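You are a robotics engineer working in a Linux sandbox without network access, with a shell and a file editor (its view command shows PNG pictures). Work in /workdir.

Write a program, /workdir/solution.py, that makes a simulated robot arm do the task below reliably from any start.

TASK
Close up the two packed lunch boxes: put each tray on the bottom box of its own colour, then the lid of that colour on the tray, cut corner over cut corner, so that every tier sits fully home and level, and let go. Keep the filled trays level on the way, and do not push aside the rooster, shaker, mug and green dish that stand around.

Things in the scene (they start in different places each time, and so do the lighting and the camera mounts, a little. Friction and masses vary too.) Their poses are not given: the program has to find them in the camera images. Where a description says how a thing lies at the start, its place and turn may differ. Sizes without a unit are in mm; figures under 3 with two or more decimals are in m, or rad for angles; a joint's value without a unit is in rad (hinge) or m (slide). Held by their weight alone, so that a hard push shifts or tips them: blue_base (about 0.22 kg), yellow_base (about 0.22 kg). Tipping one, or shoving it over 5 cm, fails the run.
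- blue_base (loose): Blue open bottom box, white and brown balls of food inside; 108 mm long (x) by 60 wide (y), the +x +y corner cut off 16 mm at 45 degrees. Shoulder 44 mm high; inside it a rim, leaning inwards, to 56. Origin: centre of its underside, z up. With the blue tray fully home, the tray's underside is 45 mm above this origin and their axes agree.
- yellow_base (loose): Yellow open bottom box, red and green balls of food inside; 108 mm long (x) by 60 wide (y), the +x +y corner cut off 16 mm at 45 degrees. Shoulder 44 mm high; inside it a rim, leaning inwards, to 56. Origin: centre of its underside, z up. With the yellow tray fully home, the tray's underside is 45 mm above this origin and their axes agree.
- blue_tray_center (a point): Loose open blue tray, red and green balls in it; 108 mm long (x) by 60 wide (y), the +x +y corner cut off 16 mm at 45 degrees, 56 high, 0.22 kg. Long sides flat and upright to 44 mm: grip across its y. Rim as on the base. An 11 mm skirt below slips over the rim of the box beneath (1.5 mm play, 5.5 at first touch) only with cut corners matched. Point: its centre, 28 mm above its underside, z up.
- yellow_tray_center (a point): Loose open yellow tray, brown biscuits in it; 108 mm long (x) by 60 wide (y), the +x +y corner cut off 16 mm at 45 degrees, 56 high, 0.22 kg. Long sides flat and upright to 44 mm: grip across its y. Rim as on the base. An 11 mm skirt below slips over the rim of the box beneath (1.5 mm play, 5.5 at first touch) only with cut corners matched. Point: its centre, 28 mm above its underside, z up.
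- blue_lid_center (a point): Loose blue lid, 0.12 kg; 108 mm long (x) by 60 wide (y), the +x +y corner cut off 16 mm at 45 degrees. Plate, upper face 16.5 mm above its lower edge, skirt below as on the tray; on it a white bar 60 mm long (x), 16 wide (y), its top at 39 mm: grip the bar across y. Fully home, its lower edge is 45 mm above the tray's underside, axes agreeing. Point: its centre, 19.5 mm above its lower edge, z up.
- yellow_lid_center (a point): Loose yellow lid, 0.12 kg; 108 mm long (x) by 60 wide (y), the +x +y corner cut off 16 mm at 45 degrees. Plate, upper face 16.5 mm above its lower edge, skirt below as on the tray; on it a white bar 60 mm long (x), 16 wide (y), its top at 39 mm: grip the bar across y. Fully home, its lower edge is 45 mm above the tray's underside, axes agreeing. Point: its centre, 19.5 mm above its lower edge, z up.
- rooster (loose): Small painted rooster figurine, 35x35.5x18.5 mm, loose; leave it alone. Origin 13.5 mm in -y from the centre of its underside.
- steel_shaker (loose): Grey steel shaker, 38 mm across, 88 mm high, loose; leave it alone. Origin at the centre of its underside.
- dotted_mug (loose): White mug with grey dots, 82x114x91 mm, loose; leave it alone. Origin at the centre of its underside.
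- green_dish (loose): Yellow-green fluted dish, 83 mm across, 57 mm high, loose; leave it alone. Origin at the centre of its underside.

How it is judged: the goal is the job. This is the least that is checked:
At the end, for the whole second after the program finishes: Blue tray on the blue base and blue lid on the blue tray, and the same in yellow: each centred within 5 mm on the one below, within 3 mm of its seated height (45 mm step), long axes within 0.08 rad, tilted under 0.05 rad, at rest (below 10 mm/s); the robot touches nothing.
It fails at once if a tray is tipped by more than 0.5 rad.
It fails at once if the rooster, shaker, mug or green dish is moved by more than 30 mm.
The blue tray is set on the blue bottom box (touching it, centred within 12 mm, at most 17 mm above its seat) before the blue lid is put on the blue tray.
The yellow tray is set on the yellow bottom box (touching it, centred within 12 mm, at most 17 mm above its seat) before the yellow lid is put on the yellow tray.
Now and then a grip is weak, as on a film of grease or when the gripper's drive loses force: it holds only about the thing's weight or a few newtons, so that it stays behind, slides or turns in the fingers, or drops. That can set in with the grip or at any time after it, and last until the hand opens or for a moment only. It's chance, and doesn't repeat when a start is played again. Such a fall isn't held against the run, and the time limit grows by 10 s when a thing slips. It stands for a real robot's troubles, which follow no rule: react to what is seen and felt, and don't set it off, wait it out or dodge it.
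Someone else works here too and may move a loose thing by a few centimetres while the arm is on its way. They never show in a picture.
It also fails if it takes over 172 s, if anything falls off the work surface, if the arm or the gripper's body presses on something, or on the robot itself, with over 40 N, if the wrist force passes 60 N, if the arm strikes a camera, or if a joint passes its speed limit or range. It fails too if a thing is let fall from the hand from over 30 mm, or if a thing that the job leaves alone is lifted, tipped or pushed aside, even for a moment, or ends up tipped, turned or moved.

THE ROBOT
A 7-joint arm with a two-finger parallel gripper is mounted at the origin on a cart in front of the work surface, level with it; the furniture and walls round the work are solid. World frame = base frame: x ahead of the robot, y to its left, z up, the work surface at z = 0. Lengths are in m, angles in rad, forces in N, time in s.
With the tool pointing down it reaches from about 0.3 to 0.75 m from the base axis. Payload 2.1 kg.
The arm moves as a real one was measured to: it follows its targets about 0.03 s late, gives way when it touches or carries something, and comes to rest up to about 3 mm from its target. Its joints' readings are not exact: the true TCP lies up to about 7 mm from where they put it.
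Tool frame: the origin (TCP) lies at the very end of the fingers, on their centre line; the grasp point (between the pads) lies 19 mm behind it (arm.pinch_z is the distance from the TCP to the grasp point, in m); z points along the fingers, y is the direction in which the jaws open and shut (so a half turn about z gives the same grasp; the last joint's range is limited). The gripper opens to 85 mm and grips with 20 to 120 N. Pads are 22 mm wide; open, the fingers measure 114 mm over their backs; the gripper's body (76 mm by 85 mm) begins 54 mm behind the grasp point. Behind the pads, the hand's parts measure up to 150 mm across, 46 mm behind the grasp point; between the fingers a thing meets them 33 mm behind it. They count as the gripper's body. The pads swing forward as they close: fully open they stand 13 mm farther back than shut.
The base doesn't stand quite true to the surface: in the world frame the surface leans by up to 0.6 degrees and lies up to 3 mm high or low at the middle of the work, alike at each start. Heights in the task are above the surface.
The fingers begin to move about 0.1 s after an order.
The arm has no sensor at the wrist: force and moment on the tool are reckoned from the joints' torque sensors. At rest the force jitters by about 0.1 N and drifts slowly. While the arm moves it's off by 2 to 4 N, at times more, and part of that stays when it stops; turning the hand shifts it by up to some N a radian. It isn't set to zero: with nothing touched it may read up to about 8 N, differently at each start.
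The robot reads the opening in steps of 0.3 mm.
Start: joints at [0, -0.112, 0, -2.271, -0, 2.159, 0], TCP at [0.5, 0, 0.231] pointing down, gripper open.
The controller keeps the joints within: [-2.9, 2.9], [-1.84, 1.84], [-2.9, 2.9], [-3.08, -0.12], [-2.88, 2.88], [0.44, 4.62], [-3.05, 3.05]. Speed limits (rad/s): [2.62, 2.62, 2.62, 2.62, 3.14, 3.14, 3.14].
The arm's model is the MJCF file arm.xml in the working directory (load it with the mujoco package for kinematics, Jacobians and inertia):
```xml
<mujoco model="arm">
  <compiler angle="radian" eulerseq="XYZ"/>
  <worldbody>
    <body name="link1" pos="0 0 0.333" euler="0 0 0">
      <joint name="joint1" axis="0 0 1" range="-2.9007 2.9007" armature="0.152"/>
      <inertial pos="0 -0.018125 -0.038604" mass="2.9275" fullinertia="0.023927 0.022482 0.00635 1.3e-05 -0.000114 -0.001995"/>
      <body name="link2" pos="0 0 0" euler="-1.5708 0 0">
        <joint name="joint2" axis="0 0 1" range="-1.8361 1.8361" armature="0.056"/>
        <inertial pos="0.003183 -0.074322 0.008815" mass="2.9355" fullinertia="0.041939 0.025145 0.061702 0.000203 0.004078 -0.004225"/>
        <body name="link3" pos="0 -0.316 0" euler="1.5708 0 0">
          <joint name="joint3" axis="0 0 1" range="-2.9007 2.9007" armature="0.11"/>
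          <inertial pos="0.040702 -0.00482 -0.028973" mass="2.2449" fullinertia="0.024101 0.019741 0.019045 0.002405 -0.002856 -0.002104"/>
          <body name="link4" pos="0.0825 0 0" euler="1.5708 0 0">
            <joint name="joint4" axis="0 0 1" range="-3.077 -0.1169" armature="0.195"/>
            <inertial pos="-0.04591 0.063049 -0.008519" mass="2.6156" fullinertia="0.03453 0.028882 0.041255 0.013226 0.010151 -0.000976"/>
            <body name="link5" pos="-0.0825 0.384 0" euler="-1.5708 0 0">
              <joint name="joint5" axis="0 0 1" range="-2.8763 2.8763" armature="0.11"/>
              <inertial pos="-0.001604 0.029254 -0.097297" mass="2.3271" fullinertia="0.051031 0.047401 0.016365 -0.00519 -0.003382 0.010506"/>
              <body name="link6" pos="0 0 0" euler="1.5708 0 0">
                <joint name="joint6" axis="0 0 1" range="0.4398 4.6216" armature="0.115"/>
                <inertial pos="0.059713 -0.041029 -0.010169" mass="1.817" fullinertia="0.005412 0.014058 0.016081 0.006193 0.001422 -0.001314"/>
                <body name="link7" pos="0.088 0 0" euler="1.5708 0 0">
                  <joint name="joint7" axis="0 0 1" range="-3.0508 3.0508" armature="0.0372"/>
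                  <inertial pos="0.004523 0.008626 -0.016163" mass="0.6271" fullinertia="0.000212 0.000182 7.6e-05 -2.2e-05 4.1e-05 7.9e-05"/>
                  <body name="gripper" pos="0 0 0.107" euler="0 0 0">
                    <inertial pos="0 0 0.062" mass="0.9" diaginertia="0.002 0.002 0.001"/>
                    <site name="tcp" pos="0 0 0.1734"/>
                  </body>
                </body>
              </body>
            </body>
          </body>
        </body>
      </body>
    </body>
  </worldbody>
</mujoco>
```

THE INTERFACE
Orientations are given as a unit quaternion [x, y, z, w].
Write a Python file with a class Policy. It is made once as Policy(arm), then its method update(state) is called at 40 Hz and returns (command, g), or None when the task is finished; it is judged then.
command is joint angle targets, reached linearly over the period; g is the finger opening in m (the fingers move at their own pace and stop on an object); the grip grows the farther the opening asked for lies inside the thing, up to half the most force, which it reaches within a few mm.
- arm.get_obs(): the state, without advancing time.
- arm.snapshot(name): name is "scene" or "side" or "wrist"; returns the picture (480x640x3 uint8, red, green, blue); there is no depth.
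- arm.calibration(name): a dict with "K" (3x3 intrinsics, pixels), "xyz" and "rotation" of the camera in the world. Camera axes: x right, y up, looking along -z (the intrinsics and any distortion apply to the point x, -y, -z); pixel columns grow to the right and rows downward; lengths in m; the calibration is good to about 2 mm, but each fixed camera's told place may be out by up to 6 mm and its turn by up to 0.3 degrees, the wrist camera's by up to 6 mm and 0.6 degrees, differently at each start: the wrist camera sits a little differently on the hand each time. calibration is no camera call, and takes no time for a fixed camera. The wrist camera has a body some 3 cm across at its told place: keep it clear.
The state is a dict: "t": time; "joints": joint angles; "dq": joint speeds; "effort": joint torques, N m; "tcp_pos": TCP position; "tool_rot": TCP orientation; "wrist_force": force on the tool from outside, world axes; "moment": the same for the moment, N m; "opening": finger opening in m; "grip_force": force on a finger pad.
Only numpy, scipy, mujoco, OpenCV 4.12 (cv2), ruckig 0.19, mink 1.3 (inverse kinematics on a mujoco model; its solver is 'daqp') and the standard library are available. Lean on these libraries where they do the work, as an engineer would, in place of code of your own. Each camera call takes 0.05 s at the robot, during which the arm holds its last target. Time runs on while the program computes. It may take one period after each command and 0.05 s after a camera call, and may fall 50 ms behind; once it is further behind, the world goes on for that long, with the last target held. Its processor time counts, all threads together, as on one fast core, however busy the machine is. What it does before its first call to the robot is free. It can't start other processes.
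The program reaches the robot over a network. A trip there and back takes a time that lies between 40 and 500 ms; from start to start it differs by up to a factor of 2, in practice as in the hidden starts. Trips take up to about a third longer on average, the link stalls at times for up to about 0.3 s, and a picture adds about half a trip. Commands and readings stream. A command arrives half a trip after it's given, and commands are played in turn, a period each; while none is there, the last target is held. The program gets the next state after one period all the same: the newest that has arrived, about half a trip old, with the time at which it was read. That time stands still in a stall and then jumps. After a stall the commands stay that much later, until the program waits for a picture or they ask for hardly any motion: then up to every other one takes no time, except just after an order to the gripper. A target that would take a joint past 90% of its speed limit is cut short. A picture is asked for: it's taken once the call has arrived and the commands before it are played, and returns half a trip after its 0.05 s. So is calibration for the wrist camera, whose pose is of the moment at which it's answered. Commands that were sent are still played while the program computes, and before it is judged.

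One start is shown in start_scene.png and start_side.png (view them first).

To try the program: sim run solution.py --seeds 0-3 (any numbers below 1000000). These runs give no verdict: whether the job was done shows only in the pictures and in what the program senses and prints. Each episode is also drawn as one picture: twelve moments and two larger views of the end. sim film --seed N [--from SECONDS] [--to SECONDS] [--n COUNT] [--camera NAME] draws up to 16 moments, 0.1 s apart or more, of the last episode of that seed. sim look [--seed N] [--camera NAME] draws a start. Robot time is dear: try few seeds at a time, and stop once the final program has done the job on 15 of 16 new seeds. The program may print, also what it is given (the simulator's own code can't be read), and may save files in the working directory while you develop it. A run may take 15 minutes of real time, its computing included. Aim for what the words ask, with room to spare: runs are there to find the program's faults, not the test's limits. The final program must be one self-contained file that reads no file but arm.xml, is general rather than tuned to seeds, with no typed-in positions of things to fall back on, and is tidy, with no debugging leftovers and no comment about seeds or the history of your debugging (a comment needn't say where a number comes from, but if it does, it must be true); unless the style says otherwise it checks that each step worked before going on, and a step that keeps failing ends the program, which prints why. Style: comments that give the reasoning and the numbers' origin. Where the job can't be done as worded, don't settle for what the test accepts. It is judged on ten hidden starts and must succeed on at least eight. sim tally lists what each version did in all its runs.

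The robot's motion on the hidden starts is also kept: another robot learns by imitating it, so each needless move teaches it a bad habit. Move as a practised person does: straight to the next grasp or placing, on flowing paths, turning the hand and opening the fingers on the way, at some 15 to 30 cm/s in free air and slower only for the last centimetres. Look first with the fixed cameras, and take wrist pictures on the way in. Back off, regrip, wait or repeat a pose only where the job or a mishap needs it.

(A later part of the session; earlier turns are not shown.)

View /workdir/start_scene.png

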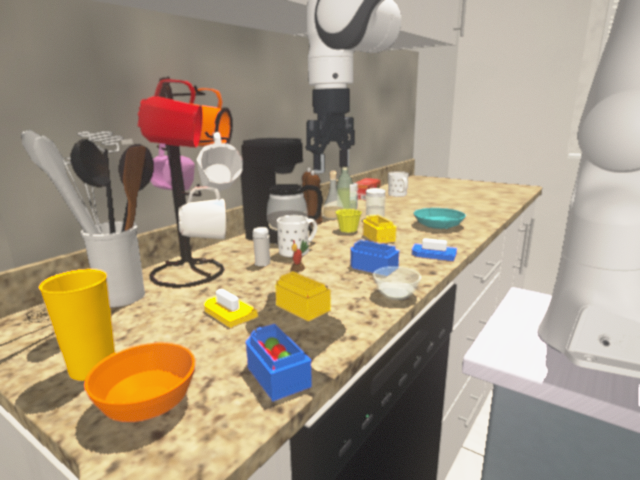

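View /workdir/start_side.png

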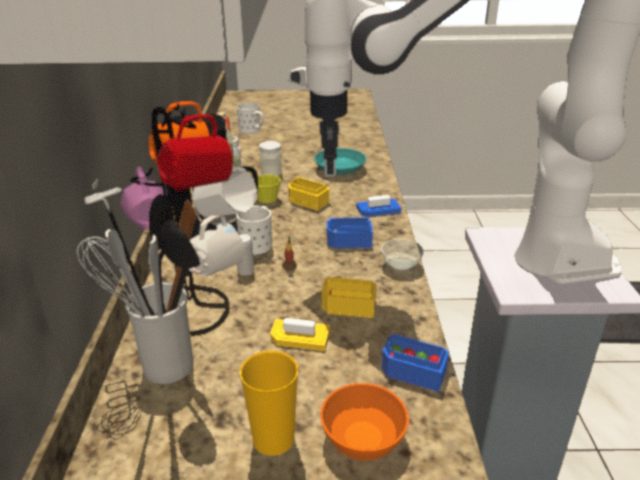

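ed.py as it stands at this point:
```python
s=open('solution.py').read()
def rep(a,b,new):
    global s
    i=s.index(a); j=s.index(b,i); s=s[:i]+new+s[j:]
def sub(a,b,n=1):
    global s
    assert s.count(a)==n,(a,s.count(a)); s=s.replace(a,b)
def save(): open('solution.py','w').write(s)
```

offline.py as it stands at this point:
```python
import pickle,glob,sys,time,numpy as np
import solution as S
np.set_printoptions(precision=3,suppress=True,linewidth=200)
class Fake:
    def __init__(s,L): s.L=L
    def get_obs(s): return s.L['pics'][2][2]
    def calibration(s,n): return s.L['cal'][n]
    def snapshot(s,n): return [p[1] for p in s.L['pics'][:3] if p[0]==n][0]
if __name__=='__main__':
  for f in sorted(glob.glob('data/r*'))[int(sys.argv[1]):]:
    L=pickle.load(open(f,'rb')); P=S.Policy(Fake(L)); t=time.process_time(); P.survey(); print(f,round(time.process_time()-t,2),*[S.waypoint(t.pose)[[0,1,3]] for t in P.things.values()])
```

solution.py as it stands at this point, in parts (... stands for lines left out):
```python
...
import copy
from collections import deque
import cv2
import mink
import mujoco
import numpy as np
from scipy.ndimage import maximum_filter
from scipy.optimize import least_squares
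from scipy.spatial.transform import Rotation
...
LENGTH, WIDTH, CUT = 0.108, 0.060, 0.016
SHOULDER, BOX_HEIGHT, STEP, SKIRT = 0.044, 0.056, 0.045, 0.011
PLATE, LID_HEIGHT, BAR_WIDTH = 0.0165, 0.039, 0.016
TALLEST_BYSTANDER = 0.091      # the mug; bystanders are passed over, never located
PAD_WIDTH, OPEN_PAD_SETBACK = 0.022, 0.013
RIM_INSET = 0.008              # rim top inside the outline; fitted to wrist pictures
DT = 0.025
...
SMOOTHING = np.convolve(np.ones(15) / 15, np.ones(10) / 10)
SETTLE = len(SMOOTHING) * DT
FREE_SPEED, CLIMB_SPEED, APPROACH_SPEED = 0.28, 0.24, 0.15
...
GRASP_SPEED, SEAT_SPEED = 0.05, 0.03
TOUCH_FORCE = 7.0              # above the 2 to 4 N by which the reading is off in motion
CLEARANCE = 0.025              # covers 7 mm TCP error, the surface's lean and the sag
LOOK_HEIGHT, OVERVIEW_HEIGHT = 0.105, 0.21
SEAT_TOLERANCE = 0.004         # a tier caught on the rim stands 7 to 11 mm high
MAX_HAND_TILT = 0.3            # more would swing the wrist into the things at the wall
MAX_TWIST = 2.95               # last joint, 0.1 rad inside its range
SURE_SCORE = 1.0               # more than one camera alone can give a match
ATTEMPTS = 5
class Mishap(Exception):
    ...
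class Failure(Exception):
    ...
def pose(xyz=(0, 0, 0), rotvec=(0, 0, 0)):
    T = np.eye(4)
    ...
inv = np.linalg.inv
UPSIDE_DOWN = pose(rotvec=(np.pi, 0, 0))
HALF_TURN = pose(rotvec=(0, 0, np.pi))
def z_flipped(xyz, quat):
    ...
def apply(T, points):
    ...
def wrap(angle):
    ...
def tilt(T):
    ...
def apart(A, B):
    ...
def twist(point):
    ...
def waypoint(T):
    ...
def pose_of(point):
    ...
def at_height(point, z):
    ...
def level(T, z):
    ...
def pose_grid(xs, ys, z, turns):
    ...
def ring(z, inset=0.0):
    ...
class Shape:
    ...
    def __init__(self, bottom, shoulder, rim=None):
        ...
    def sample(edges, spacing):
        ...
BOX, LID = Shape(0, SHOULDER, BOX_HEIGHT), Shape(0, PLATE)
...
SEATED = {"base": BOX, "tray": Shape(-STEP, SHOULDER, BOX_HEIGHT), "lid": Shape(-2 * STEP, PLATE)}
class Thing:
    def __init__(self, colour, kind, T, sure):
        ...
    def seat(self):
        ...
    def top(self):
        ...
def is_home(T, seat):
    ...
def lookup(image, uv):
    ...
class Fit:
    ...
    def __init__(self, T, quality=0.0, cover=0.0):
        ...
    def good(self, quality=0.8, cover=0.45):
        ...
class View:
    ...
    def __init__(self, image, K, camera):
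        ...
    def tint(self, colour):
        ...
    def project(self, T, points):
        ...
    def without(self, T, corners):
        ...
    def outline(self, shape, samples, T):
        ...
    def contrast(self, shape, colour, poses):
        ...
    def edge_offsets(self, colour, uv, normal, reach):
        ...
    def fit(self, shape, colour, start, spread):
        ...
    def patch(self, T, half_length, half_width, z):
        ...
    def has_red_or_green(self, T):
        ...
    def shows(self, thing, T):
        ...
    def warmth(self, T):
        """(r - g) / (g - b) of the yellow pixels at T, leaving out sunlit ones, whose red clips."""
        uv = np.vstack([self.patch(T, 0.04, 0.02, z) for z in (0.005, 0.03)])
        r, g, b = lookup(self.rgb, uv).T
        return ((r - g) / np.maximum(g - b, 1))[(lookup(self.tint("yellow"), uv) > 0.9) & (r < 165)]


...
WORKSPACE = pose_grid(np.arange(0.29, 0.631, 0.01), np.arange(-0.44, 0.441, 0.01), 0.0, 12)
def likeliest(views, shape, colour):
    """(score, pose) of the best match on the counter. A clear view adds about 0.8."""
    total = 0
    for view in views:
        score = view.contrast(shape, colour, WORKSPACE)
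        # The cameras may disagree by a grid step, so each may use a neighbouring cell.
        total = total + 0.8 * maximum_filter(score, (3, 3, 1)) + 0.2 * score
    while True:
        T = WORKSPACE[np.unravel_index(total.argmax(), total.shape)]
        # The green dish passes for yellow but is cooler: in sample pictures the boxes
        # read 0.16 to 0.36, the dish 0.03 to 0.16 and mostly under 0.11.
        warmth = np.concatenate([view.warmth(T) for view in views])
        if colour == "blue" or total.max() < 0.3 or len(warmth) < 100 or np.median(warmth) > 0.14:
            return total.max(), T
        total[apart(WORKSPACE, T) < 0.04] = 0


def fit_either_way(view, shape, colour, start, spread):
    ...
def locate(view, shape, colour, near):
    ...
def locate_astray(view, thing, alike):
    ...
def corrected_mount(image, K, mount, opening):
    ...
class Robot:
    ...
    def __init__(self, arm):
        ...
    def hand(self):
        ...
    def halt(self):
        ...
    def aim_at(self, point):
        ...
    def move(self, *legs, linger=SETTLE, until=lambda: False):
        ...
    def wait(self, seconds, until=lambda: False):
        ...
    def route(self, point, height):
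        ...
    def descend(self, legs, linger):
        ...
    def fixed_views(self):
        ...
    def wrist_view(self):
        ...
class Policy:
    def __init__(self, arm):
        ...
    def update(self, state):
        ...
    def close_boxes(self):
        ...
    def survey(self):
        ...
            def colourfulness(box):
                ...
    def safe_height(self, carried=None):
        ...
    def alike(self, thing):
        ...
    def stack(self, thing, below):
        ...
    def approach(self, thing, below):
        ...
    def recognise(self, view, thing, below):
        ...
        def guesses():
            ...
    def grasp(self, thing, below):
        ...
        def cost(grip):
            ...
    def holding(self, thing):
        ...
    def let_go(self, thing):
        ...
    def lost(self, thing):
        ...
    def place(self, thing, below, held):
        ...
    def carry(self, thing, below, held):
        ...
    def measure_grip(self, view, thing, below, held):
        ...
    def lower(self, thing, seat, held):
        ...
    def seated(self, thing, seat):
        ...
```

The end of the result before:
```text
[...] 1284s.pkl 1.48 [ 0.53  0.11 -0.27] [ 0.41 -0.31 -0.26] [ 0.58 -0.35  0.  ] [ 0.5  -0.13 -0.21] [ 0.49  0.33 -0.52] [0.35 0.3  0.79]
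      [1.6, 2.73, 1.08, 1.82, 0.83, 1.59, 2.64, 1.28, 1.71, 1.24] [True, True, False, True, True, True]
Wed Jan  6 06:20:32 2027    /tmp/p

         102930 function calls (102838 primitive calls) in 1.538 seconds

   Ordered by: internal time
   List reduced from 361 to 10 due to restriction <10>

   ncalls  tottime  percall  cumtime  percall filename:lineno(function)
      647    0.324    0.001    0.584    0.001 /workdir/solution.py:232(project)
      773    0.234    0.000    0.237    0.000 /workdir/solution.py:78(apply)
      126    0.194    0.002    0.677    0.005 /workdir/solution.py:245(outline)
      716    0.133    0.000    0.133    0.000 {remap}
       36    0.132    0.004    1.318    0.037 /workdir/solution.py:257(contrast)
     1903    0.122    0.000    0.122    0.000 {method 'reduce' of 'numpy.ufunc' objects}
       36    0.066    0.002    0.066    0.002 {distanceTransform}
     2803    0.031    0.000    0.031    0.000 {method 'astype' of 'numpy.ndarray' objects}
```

```bash
cd /workdir; python - <<'E'
from ed import *
sub("""        return ((r - g) / np.maximum(g - b, 1))[(lookup(self.tint("yellow"), uv) > 0.9) & (r < 165)]""",
"""        yellow = (lookup(self.tint("yellow"), uv) > 0.9) & (g <= r) & (r < 165)
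        return ((r - g) / np.maximum(g - b, 1))[yellow]""")
rep("        # The green dish passes","            return total.max(), T","""        # The green dish passes for yellow. In sample pictures it scored up to 1.3, with
        # a warmth mostly under 0.12 against the boxes' 0.16 to 0.35.
        warmth = np.concatenate([view.warmth(T) for view in views])
        if not (colour == "yellow" and 0.3 < total.max() < 1.5 and len(warmth) > 100 and np.median(warmth) < 0.14):
""")
save()
E
python offline.py 0 | cut -c20-; cat solution.py wrap.py > dev.py; sim run dev.py --seeds 2-5
```

```text
385440.pkl 1.96 [ 0.472 -0.12   0.316] [0.56 0.29 0.  ] [ 0.33   0.31  -0.524] [ 0.477  0.1   -0.053] [ 0.549 -0.26   0.299] [ 0.36  -0.31   0.785]
346562.pkl 1.8 [ 0.467 -0.118  0.057] [ 0.34  0.29 -0.  ] [ 0.36  -0.24  -0.262] [ 0.469  0.052 -0.231] [ 0.5   -0.3   -0.785] [0.55  0.34  0.524]
937413.pkl 2.02 [ 0.507 -0.06  -0.157] [ 0.494 -0.239 -0.056] [ 0.36 -0.33 -0.  ] [ 0.449  0.082 -0.322] [0.36  0.32  0.262] [0.5  0.34 0.  ]
530491.pkl 1.58 [ 0.483  0.05  -0.284] [ 0.56  0.31 -0.  ] [ 0.529 -0.26   0.579] [ 0.493 -0.076 -0.317] [ 0.39   0.26  -0.262] [ 0.37 -0.27 -0.  ]
625943s.pkl 1.26 [ 0.467  0.139 -0.281] [ 0.54  -0.27  -0.262] [ 0.4   -0.36   0.524] [ 0.446 -0.09  -0.226] [0.57  0.4   0.262] [0.37 0.32 0.  ]
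411009s.pkl 1.57 [ 0.504  0.072 -0.326] [0.46  0.33  0.262] [ 0.54  -0.31   0.262] [ 0.487 -0.047 -0.258] [ 0.38  -0.33   0.262] [ 0.4    0.238 -0.208]
407775s.pkl 1.34 [ 0.48   0.101 -0.08 ] [ 0.34   0.28  -0.524] [ 0.56   0.38  -0.262] [ 0.538 -0.078 -0.121] [ 0.46  -0.36   0.262] [ 0.34  -0.27   0.262]
411065s.pkl 1.62 [ 0.508 -0.031 -0.167] [ 0.38   0.24  -0.524] [0.47 0.37 0.  ] [ 0.49   0.141 -0.347] [ 0.33  -0.28  -0.262] [ 0.51  -0.35   0.262]
630470s.pkl 1.66 [ 0.508 -0.117  0.249] [0.37  0.34  0.262] [ 0.371 -0.221 -0.115] [0.562 0.116 0.155] [0.52  0.34  0.262] [ 0.522 -0.273  0.344]
981031s.pkl 1.42 [ 0.522  0.082 -0.314] [0.5  0.33 0.  ] [ 0.591 -0.281  0.002] [ 0.539 -0.069 -0.114] [ 0.35   0.33  -0.262] [ 0.34  -0.28   0.262]
988625s.pkl 1.38 [ 0.512  0.032 -0.095] [ 0.34   0.28  -0.524] [0.58 0.32 0.  ] [ 0.416 -0.136  0.069] [ 0.36  -0.36  -0.262] [ 0.49  -0.34   0.524]
658690s.pkl 1.47 [ 0.46  -0.127 -0.111] [ 0.52  -0.28  -0.524] [ 0.34  -0.29   0.262] [0.513 0.059 0.249] [0.36  0.31  0.785] [ 0.54   0.33  -0.524]
443828s.pkl 1.7 [ 0.483 -0.093 -0.315] [ 0.4   -0.28  -0.262] [0.53 0.35 0.  ] [0.527 0.165 0.024] [ 0.55  -0.34  -0.524] [0.36  0.26  0.524]
372535s.pkl 1.53 [ 0.553  0.119 -0.281] [0.38  0.23  0.524] [ 0.34  -0.27  -0.262] [ 0.441 -0.118 -0.275] [0.48  0.37  0.262] [ 0.54  -0.29  -0.262]
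151284s.pkl 1.46 [ 0.529  0.108 -0.27 ] [ 0.41  -0.31  -0.262] [ 0.58 -0.35  0.  ] [ 0.499 -0.131 -0.205] [ 0.49   0.33  -0.524] [0.35  0.3   0.785]
seed 2: ran (33.08 s, 2.02 s of it while the program computed)
  peaks (forces smoothed over 0.04 s; joint_speed as a share of its limit): {'wrist_N': 11.27, 'joint_speed': 0.43}; upsets: ['blue_tray was moved 19 mm at 4.9 s']
  printed:
    data/r1799216477281608019.pkl
    [0.8]     corrected_mount [-0.0065 -0.0001 -0.0004]
    [4.3]     locate yellow [392.6 253.5  -0.7 -34.3   0.    0.2] q 1.00 1.00 moved 7
    [9.0]     measure_grip [  0.7  -0.1 -12.8  -0.4  -0.6   0.2] was [ -0.1   0.  -12.6  -0.   -0.    0.2] q 1.00 0.46
    [9.0]     locate yellow [492.7 -75.9  -0.  -31.7  -0.3  -0.1] q 0.99 0.99 moved 0
    [11.0]     descend True meas-end [-0.6  0.   5.1] [-2.6 -0.4  8.3]
    [11.8]     seated True [ 0.2 -0.7  1.3  0.  -2.  -1.7] q 1.00 0.65
    [14.5]     locate blue [578.3 292.9   1.8   5.3  -0.4   0. ] q 1.00 1.00 moved 25
    [18.7]     measure_grip [  1.   -0.1 -12.1  -0.2  -1.    0.1] was [  0.4   0.  -12.4   0.2  -0.3   0.2] q 1.00 0.47
    [18.7]     locate blue [482.4  49.8  -0.1 -29.2  -0.5  -0.3] q 1.00 1.00 moved 0
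    [20.9]     descend True meas-end [-0.6 -0.2  4.7] [-2.3 -1.5  7.2]
    [21.8]     seated True [-0.  -0.7  0.6  0.1 -2.3 -0.8] q 1.00 0.64
    [24.2]     locate blue [ 525.1 -234.6    2.    58.1   -0.     0. ] q 0.35 0.31 moved 26
    [24.2]     locate blue [ 525.1 -234.7    2.3   58.1   -0.     0. ] q 0.34 0.30 moved 16
    [24.2]     locate blue [ 525.1 -234.6    2.    58.1   -0.     0. ] q 0.35 0.31 moved 26
    [25.9]     locate blue [ 528.7 -260.5   -2.4   57.9   -0.3    0.5] q 0.00 0.00 moved 0
    [25.9]     locate blue [ 520.  -290.     0.  -130.9    0.     0. ] q 0.00 0.00 moved 0
    [25.9]     locate blue [ 528.7 -260.5   -2.4   57.9   -0.3    0.5] q 0.00 0.00 moved 0
    [28.7]     locate blue [ 472.7 -316.5   -2.4 -157.1    0.     0. ] q 0.00 0.00 moved 79
    [28.7]     locate blue [ 450.   230.     0.  -157.1    0.     0. ] q 0.00 0.00 moved 0
    [28.7]     locate blue [ 472.7 -316.5   -2.4 -157.1    0.     0. ] q 0.00 0.00 moved 79
    [31.5]     locate blue [ 528.7 -260.5   -2.4   57.9   -0.3    0.5] q 0.00 0.00 moved 0
    [31.5]     locate blue [ 480. -290.    0.    0.    0.    0.] q 0.00 0.00 moved 0
    [31.5]     locate blue [ 528.7 -260.5   -2.4   57.9   -0.3    0.5] q 0.00 0.00 moved 0
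    [31.5] Stopped: cannot find the blue lid lying the right way up.
seed 3: ran (77.06 s, 3.02 s of it while the program computed)
  peaks (forces smoothed over 0.04 s; joint_speed as a share of its limit): {'wrist_N': 53.1, 'joint_speed': 0.39}; upsets: ['blue_tray was moved 25 mm at 10.0 s']
  printed:
    data/r1799216477243733733.pkl
    [0.9]     corrected_mount [-0.0016  0.0005 -0.0045]
    [4.5]     locate yellow [ 496.7 -290.     1.2  -70.    -1.2   -0.1] q 1.00 1.00 moved 11
    [9.0]     measure_grip [  0.9  -0.1 -12.4   0.1  -1.4  -0.1] was [  1.1   0.  -12.    0.2  -1.3  -0.1] q 0.98 0.46
    [9.0]     locate yellow [469.4  51.9  -0.4 -23.3  -0.6   0.1] q 1.00 0.89 moved 0
    [11.0]     descend True meas-end [-0.7 -0.6  4.2] [-4.6 -1.1 11. ]
    [11.7]     seated True [-0.1  0.1  0.   0.  -0.1  1.7] q 0.98 0.64
    [14.1]     locate blue [326.1 313.7  -1.7  -8.   -0.6  -0.2] q 1.00 1.00 moved 27
    [19.2]     measure_grip [  1.2  -0.1 -13.3   0.3  -1.3  -0.4] was [  0.5   0.  -13.1   0.1  -0.7  -0.3] q 1.00 0.46
    [19.2]     locate blue [ 467.5 -117.6    0.     5.4   -0.5   -0.8] q 1.00 1.00 moved 0
    [21.3]     descend True meas-end [-1.   0.4  4.4] [-3.3  0.1  8.4]
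    [22.0]     seated True [ 0.1 -0.3 -0.4  0.1 -0.1 -0.8] q 1.00 0.65
    [24.0]     locate blue [ 360.  -240.     0.   -26.2    0.     0. ] q 0.00 0.00 moved 0
    [24.0]     locate blue [ 365.6 -219.3    6.1  288.6    0.    -0. ] q 0.35 0.31 moved 4
    [24.0]     locate blue [ 360.  -240.     0.   -26.2    0.     0. ] q 0.00 0.00 moved 0
    [25.5]     locate blue [ 346.5 -213.3  -10.9  115.8    0.     0. ] q 0.36 0.36 moved 30
    [25.5]     locate blue [ 346.4 -213.2   -9.1  115.9    0.     0. ] q 0.36 0.35 moved 37
    [25.5]     locate blue [ 346.5 -213.3  -10.9  115.8    0.     0. ] q 0.36 0.36 moved 30
    [28.2]     locate blue [ 304.  -296.     0.  -157.1    0.     0. ] q 0.00 0.00 moved 79
    [28.2]     locate blue [ 469.8  262.7   -0.4 -313.4    0.    -0. ] q 0.41 0.39 moved 3
    [28.2]     locate blue [ 304.  -296.     0.  -157.1    0.     0. ] q 0.00 0.00 moved 79
    [30.9]     locate blue [ 358.9 -241.4   -2.1  -34.8   -0.    -0. ] q 0.95 0.95 moved 2
    [32.8]     descend True meas-end [-1.3  0.4 22.9] [-41.8  27.5 132.1]
    [32.8] blue lid: the fingers struck something on the way down
    [34.2]     locate blue [ 373.4 -223.2    5.3  280.3    0.     0. ] q 0.33 0.28 moved 23
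    [34.2]     locate blue [ 364.8 -221.5   11.8  -34.    -0.1    0. ] q 0.40 0.36 moved 36
    [34.2]     locate blue [ 373.4 -223.2    5.3  280.3    0.     0. ] q 0.33 0.28 moved 23
    [35.7]     locate blue [ 346.9 -214.4  -11.5  113.7    0.     0. ] q 0.32 0.32 moved 30
    [35.7]     locate blue [ 346.8 -214.4  -10.9  113.7    0.     0. ] q 0.32 0.32 moved 9
    [35.7]     locate blue [ 346.9 -214.4  -11.5  113.7    0.     0. ] q 0.32 0.32 moved 30
    [38.5]     locate blue [ 302.9 -297.4   -2.1 -157.1    0.     0. ] q 0.00 0.00 moved 79
    [38.5]     locate blue [ 469.5  262.4    1.5 -313.5    0.     0. ] q 0.42 0.40 moved 2
    [38.5]     locate blue [ 302.9 -297.4   -2.1 -157.1    0.     0. ] q 0.00 0.00 moved 79
    [41.2]     locate blue [ 358.8 -241.6   -2.2  -34.9   -0.    -0.1] q 0.97 0.97 moved 0
    [43.1]     descend True meas-end [-1.2  0.5 22.9] [-41.9  28.6 137.5]
    [43.1] blue lid: the fingers struck something on the way down
    [44.5]     locate blue [ 373.2 -223.3    5.1  280.     0.     0. ] q 0.34 0.29 moved 23
    [44.5]     locate blue [ 364.6 -221.8   12.3  -33.9   -0.1   -0. ] q 0.39 0.36 moved 36
    [44.5]     locate blue [ 373.2 -223.3    5.1  280.     0.     0. ] q 0.34 0.29 moved 23
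    [46.0]     locate blue [ 346.9 -214.3  -12.1  113.5    0.     0. ] q 0.33 0.33 moved 30
    [46.0]     locate blue [ 346.8 -213.6   -8.9 -199.7   -0.    -0. ] q 0.33 0.33 moved 9
    [46.0]     locate blue [ 346.9 -214.3  -12.1  113.5    0.     0. ] q 0.33 0.33 moved 30
    [48.8]     locate blue [ 302.8 -297.6   -2.2 -157.1    0.     0. ] q 0.00 0.00 moved 79
    [48.8]     locate blue [ 469.6  262.8   -0.3 -313.4    0.     0. ] q 0.41 0.40 moved 3
    [48.8]     locate blue [ 302.8 -297.6   -2.2 -157.1    0.     0. ] q 0.00 0.00 moved 79
    [51.5]     locate blue [ 358.8 -241.6   -2.2  -34.9   -0.    -0.1] q 0.98 0.98 moved 0
    [53.4]     descend True meas-end [-1.1  0.3 23.5] [ 6.5 -3.9  7.3]
    [53.4] blue lid: the fingers struck something on the way down
    [54.8]     locate blue [ 373.4 -223.2    4.6  280.     0.     0. ] q 0.35 0.30 moved 23
    [54.8]     locate blue [ 330.  -230.     0.    78.5    0.     0. ] q 0.00 0.00 moved 0
    [54.8]     locate blue [ 373.4 -223.2    4.6  280.     0.     0. ] q 0.35 0.30 moved 23
    [56.2]     locate blue [ 347.  -214.2  -12.2  113.6    0.     0. ] q 0.33 0.33 moved 30
    [56.2]     locate blue [ 347.  -214.2  -11.7  113.6    0.     0. ] q 0.32 0.32 moved 9
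    [56.2]     locate blue [ 347.  -214.2  -12.2  113.6    0.     0. ] q 0.33 0.33 moved 30
    [59.1]     locate blue [ 302.8 -297.6   -2.2 -157.1    0.     0. ] q 0.00 0.00 moved 79
    [59.1]     locate blue [ 469.3  263.    -1.  -313.2    0.    -0. ] q 0.41 0.39 moved 3
    [59.1]     locate blue [ 302.8 -297.6   -2.2 -157.1    0.     0. ] q 0.00 0.00 moved 79
    [61.8]     locate blue [ 358.8 -241.5   -2.1  -34.9   -0.    -0.1] q 0.96 0.96 moved 0
    [63.7]     descend True meas-end [-1.2  0.5 22.8] [-46.1  29.3 143. ]
    [63.7] blue lid: the fingers struck something on the way down
    [65.1]     locate blue [ 373.3 -223.2    5.1  280.1    0.     0. ] q 0.34 0.29 moved 23
    [65.1]     locate blue [ 364.6 -221.7   12.5  -33.9   -0.    -0. ] q 0.39 0.36 moved 36
    [65.1]     locate blue [ 373.3 -223.2    5.1  280.1    0.     0. ] q 0.34 0.29 moved 23
    [66.6]     locate blue [ 346.9 -214.4  -11.6  113.4    0.     0. ] q 0.34 0.34 moved 30
    [66.6]     locate blue [ 346.9 -214.3  -11.   113.4    0.     0. ] q 0.33 0.33 moved 9
    [66.6]     locate blue [ 346.9 -214.4  -11.6  113.4    0.     0. ] q 0.34 0.34 moved 30
    [69.6]     locate blue [ 302.8 -297.5   -2.1 -157.1    0.     0. ] q 0.00 0.00 moved 79
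    [69.6]     locate blue [ 469.4  262.6    1.5 -313.4    0.     0. ] q 0.42 0.40 moved 3
    [69.6]     locate blue [ 302.8 -297.5   -2.1 -157.1    0.     0. ] q 0.00 0.00 moved 79
    [72.3]     locate blue [ 358.6 -241.9   -2.1  -35.    -0.    -0. ] q 0.98 0.98 moved 0
    [74.2]     descend True meas-end [-1.4  0.6 22.8] [-44.4  31.1 156.7]
    [74.2] blue lid: the fingers struck something on the way down
    [75.5] Stopped: the blue lid is not home after 5 attempts.
seed 4: ran (80.39 s, 1.16 s of it while the program computed)
  peaks (forces smoothed over 0.04 s; joint_speed as a share of its limit): {'wrist_N': 42.5, 'joint_speed': 0.43}
  printed:
    data/r1799216477345554109.pkl
    [0.9]     corrected_mount [-0.0011  0.0007  0.0029]
    [4.0]     locate blue [ 535.6 -269.     1.8  -10.8   -0.8   -0.2] q 1.00 0.99 moved 5
    [8.9]     measure_grip [  0.7  -0.2 -12.3   0.3  -1.4  -0.2] was [  0.6   0.  -12.6   0.2  -0.8  -0. ] q 1.00 0.46
    [8.9]     locate blue [467.6 139.5  -0.8 -28.3  -0.4   0.3] q 0.98 0.88 moved 1
    [10.8]     descend True meas-end [-0.6 -1.2  5. ] [-4.2  0.9  9.2]
    [11.5]     seated True [ 0.6 -0.1  0.5 -0.3  0.3  0.8] q 1.00 0.61
    [13.9]     locate yellow [570.3 402.    1.6  17.1  -0.4  -0.1] q 0.99 0.99 moved 2
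    [19.0]     measure_grip [  0.7  -0.3 -12.1   0.   -0.8  -0.4] was [  0.2   0.  -13.1   0.   -0.4  -0.3] q 0.98 0.45
    [19.0]     locate yellow [447.1 -90.2  -0.8 -22.5  -0.7   0.4] q 0.96 0.96 moved 1
    [21.1]     descend True meas-end [-0.6 -0.6  4.6] [-2.7  1.3  8.6]
    [21.8]     seated True [-0.1 -0.4  0.6 -0.   0.7 -0.1] q 0.99 0.61
    [24.1]     locate blue [ 344.4 -418.7   -0.   209.6    0.     0. ] q 0.20 0.20 moved 81
    [24.1]     locate blue [ 234.  -496.     0.  -157.1    0.     0. ] q 0.00 0.00 moved 79
    [24.1]     locate blue [ 344.4 -418.7   -0.   209.6    0.     0. ] q 0.20 0.20 moved 81
    [25.7]     locate blue [ 360.2 -402.4    0.3  129.6    0.     0. ] q 0.09 0.08 moved 58
    [25.7]     locate blue [ 308.9 -370.5   -0.4 -314.1   -0.    -0. ] q 0.16 0.16 moved 15
    [25.7]     locate blue [ 360.2 -402.4    0.3  129.6    0.     0. ] q 0.09 0.08 moved 58
    [28.8]     locate blue [ 344.  -416.     0.  -157.1    0.     0. ] q 0.00 0.00 moved 79
    [28.8]     locate blue [ 234.  -496.     0.  -157.1    0.     0. ] q 0.00 0.00 moved 79
    [28.8]     locate blue [ 344.  -416.     0.  -157.1    0.     0. ] q 0.00 0.00 moved 79
    [31.4]     locate blue [ 399.6 -360.5   -1.6   50.3   -0.1    0.2] q 0.92 0.92 moved 1
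    [33.7]     descend True meas-end [ 0.9 -1.  21.4] [-1.8  0.6 13.7]
    [33.7] blue lid: the fingers struck something on the way down
    [35.3]     locate blue [ 343.1 -418.7   -1.6  207.5    0.     0. ] q 0.20 0.20 moved 81
    [35.3]     locate blue [ 234.  -496.     0.  -157.1    0.     0. ] q 0.00 0.00 moved 79
    [35.3]     locate blue [ 343.1 -418.7   -1.6  207.5    0.     0. ] q 0.20 0.20 moved 81
    [36.8]     locate blue [ 359.3 -402.9   -1.4  129.1    0.     0. ] q 0.09 0.09 moved 59
    [36.8]     locate blue [ 308.4 -364.5   -0.3 -314.    -0.    -0. ] q 0.14 0.14 moved 27
    [36.8]     locate blue [ 359.3 -402.9   -1.4  129.1    0.     0. ] q 0.09 0.09 moved 59
    [40.0]     locate blue [ 343.6 -416.5   -1.6 -157.1    0.     0. ] q 0.00 0.00 moved 79
    [40.0]     locate blue [ 234.  -496.     0.  -157.1    0.     0. ] q 0.00 0.00 moved 79
    [40.0]     locate blue [ 343.6 -416.5   -1.6 -157.1    0.     0. ] q 0.00 0.00 moved 79
    [42.6]     locate blue [ 399.8 -360.3   -1.6   50.4   -0.2    0.2] q 0.92 0.92 moved 0
    [44.8]     descend True meas-end [-1.1  0.6 21.7] [ 0.2  2.1 11.4]
    [44.8] blue lid: the fingers struck something on the way down
    [46.2]     locate blue [ 343.4 -418.5   -1.6  207.6    0.    -0. ] q 0.20 0.20 moved 81
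    [46.2]     locate blue [ 234.  -496.     0.  -157.1    0.     0. ] q 0.00 0.00 moved 79
    [46.2]     locate blue [ 343.4 -418.5   -1.6  207.6    0.    -0. ] q 0.20 0.20 moved 81
    [47.7]     locate blue [ 359.1 -403.    -1.4  129.     0.    -0. ] q 0.08 0.08 moved 59
    [47.7]     locate blue [ 308.5 -364.8    0.1 -313.8    0.     0. ] q 0.14 0.14 moved 27
    [47.7]     locate blue [ 359.1 -403.    -1.4  129.     0.    -0. ] q 0.08 0.08 moved 59
    [50.9]     locate blue [ 343.8 -416.3   -1.6 -157.1    0.     0. ] q 0.00 0.00 moved 79
    [50.9]     locate blue [ 234.  -496.     0.  -157.1    0.     0. ] q 0.00 0.00 moved 79
    [50.9]     locate blue [ 343.8 -416.3   -1.6 -157.1    0.     0. ] q 0.00 0.00 moved 79
    [53.4]     locate blue [ 399.6 -360.5   -1.7   50.4   -0.1    0.2] q 0.92 0.92 moved 0
    [55.6]     descend True meas-end [-0.9  0.5 21.1] [-30.6  29.  146.5]
    [55.6] blue lid: the fingers struck something on the way down
    [57.2]     locate blue [ 343.7 -419.7   -1.7  207.5    0.    -0. ] q 0.20 0.20 moved 81
    [57.2]     locate blue [ 234.  -496.     0.  -157.1    0.     0. ] q 0.00 0.00 moved 79
    [57.2]     locate blue [ 343.7 -419.7   -1.7  207.5    0.    -0. ] q 0.20 0.20 moved 81
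    [58.6]     locate blue [ 361.2 -402.1   -1.4  130.     0.     0. ] q 0.08 0.08 moved 57
    [58.6]     locate blue [ 308.2 -364.3    0.1 -313.9    0.     0. ] q 0.14 0.14 moved 27
    [58.6]     locate blue [ 361.2 -402.1   -1.4  130.     0.     0. ] q 0.08 0.08 moved 57
    [61.7]     locate blue [ 343.6 -416.5   -1.7 -157.1    0.     0. ] q 0.00 0.00 moved 79
    [61.7]     locate blue [ 234.  -496.     0.  -157.1    0.     0. ] q 0.00 0.00 moved 79
    [61.7]     locate blue [ 343.6 -416.5   -1.7 -157.1    0.     0. ] q 0.00 0.00 moved 79
    [64.2]     locate blue [ 399.7 -360.4   -1.6   50.3   -0.1    0.2] q 0.92 0.92 moved 0
    [66.4]     descend True meas-end [-0.4 -0.  21.6] [-6.   6.8  7.2]
    [66.4] blue lid: the fingers struck something on the way down
    [67.8]     locate blue [ 343.1 -418.7   -1.6  207.5    0.    -0. ] q 0.20 0.20 moved 81
    [67.8]     locate blue [ 234.  -496.     0.  -157.1    0.     0. ] q 0.00 0.00 moved 79
    [67.8]     locate blue [ 343.1 -418.7   -1.6  207.5    0.    -0. ] q 0.20 0.20 moved 81
    [69.3]     locate blue [ 359.7 -402.7   -1.3  129.5    0.     0. ] q 0.09 0.08 moved 58
    [69.3]     locate blue [ 308.2 -380.1   -0.1 -313.8   -0.     0. ] q 0.16 0.16 moved 55
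    [69.3]     locate blue [ 359.7 -402.7   -1.3  129.5    0.     0. ] q 0.09 0.08 moved 58
    [72.6]     locate blue [ 343.7 -416.4   -1.6 -157.1    0.     0. ] q 0.00 0.00 moved 79
    [72.6]     locate blue [ 234.  -496.     0.  -157.1    0.     0. ] q 0.00 0.00 moved 79
    [72.6]     locate blue [ 343.7 -416.4   -1.6 -157.1    0.     0. ] q 0.00 0.00 moved 79
    [75.3]     locate blue [ 399.5 -360.7   -1.7   50.3   -0.1    0.2] q 0.92 0.92 moved 0
    [77.5]     descend True meas-end [-0.5  0.  21.6] [-11.8   9.1  23.5]
    [77.5] blue lid: the fingers struck something on the way down
    [78.9] Stopped: the blue lid is not home after 5 attempts.
seed 5: ran (31.37 s, 2.0 s of it while the program computed)
  peaks (forces smoothed over 0.04 s; joint_speed as a share of its limit): {'wrist_N': 10.85, 'joint_speed': 0.31}
  printed:
    data/r1799216477491191674.pkl
    [0.8]     corrected_mount [ 0.0024 -0.0008  0.0005]
    [4.2]     locate blue [ 495.2 -239.4    0.4   -5.1   -0.5    0.1] q 1.00 1.00 moved 1
    [7.9]     measure_grip [  0.9  -0.1 -12.1   0.1  -1.1   0.1] was [  0.6   0.  -12.7   0.2  -0.5   0.2] q 1.00 0.46
    [7.9]     locate blue [508.5 -60.4  -0.3 -14.9  -0.2   0.2] q 1.00 0.86 moved 1
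    [9.8]     descend True meas-end [-1.2 -0.5  5.2] [-1.3  1.   7.4]
    [10.5]     seated True [-0.  -0.4  0.4 -0.1  0.3  0.4] q 1.00 0.62
    [13.3]     locate yellow [356.5 325.9  -3.2  24.5  -1.    0. ] q 0.99 0.99 moved 7
    [17.6]     measure_grip [  0.2  -0.2 -11.8  -0.2  -1.1  -0. ] was [  0.6   0.  -12.5   0.   -1.1  -0.1] q 1.00 0.46
    [17.6]     locate yellow [448.7  81.7  -2.3 -32.4  -0.6   0.8] q 0.94 0.94 moved 0
    [19.6]     descend True meas-end [-0.8 -1.   5.2] [-2.1 -1.9 10.9]
    [20.1]     seated True [ 0.5 -0.4  1.1  0.1 -0.9  0.7] q 0.99 0.61
    [22.4]     locate yellow [ 480.7  340.8   -7.1 -157.2    0.    -0. ] q 0.48 0.48 moved 19
    [22.4]     locate yellow [ 480.7  340.8   -7.1 -157.2    0.    -0. ] q 0.48 0.48 moved 1
    [22.4]     locate yellow [ 480.7  340.8   -7.1 -157.2    0.    -0. ] q 0.48 0.48 moved 19
    [23.8]     locate yellow [ 484.2  361.5   -1.5 -169.     0.     0. ] q 0.22 0.22 moved 27
    [23.8]     locate yellow [511.  266.5  -0.8  -0.4  -0.   -0. ] q 0.45 0.41 moved 4
    [23.8]     locate yellow [ 484.2  361.5   -1.5 -169.     0.     0. ] q 0.22 0.22 moved 27
    [25.2]     locate yellow [505.2 340.   -0.3   5.6  -0.1   0. ] q 0.90 0.68 moved 5
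    [26.8]     locate yellow [482.9 339.6  -7.6 169.2  -0.   -0. ] q 0.29 0.29 moved 22
    [26.8]     locate yellow [482.9 339.6  -7.5 169.2  -0.   -0. ] q 0.29 0.29 moved 3
    [26.8]     locate yellow [482.9 339.6  -7.6 169.2  -0.   -0. ] q 0.29 0.29 moved 22
    [29.9]     locate yellow [ 449.2  284.    -0.3 -157.1    0.     0. ] q 0.00 0.00 moved 79
    [29.9]     locate yellow [ 439.4 -196.2   -8.3 -157.3    0.     0. ] q 0.46 0.46 moved 4
    [29.9]     locate yellow [ 449.2  284.    -0.3 -157.1    0.     0. ] q 0.00 0.00 moved 79
    [29.9] Stopped: cannot find the yellow lid lying the right way up.
seed 2 drawn, picture: /workdir/pics/film_22_2.png
seed 3 drawn, picture: /workdir/pics/film_22_3.png
seed 4 drawn, picture: /workdir/pics/film_22_4.png
seed 5 drawn, picture: /workdir/pics/film_22_5.png
4 run
```

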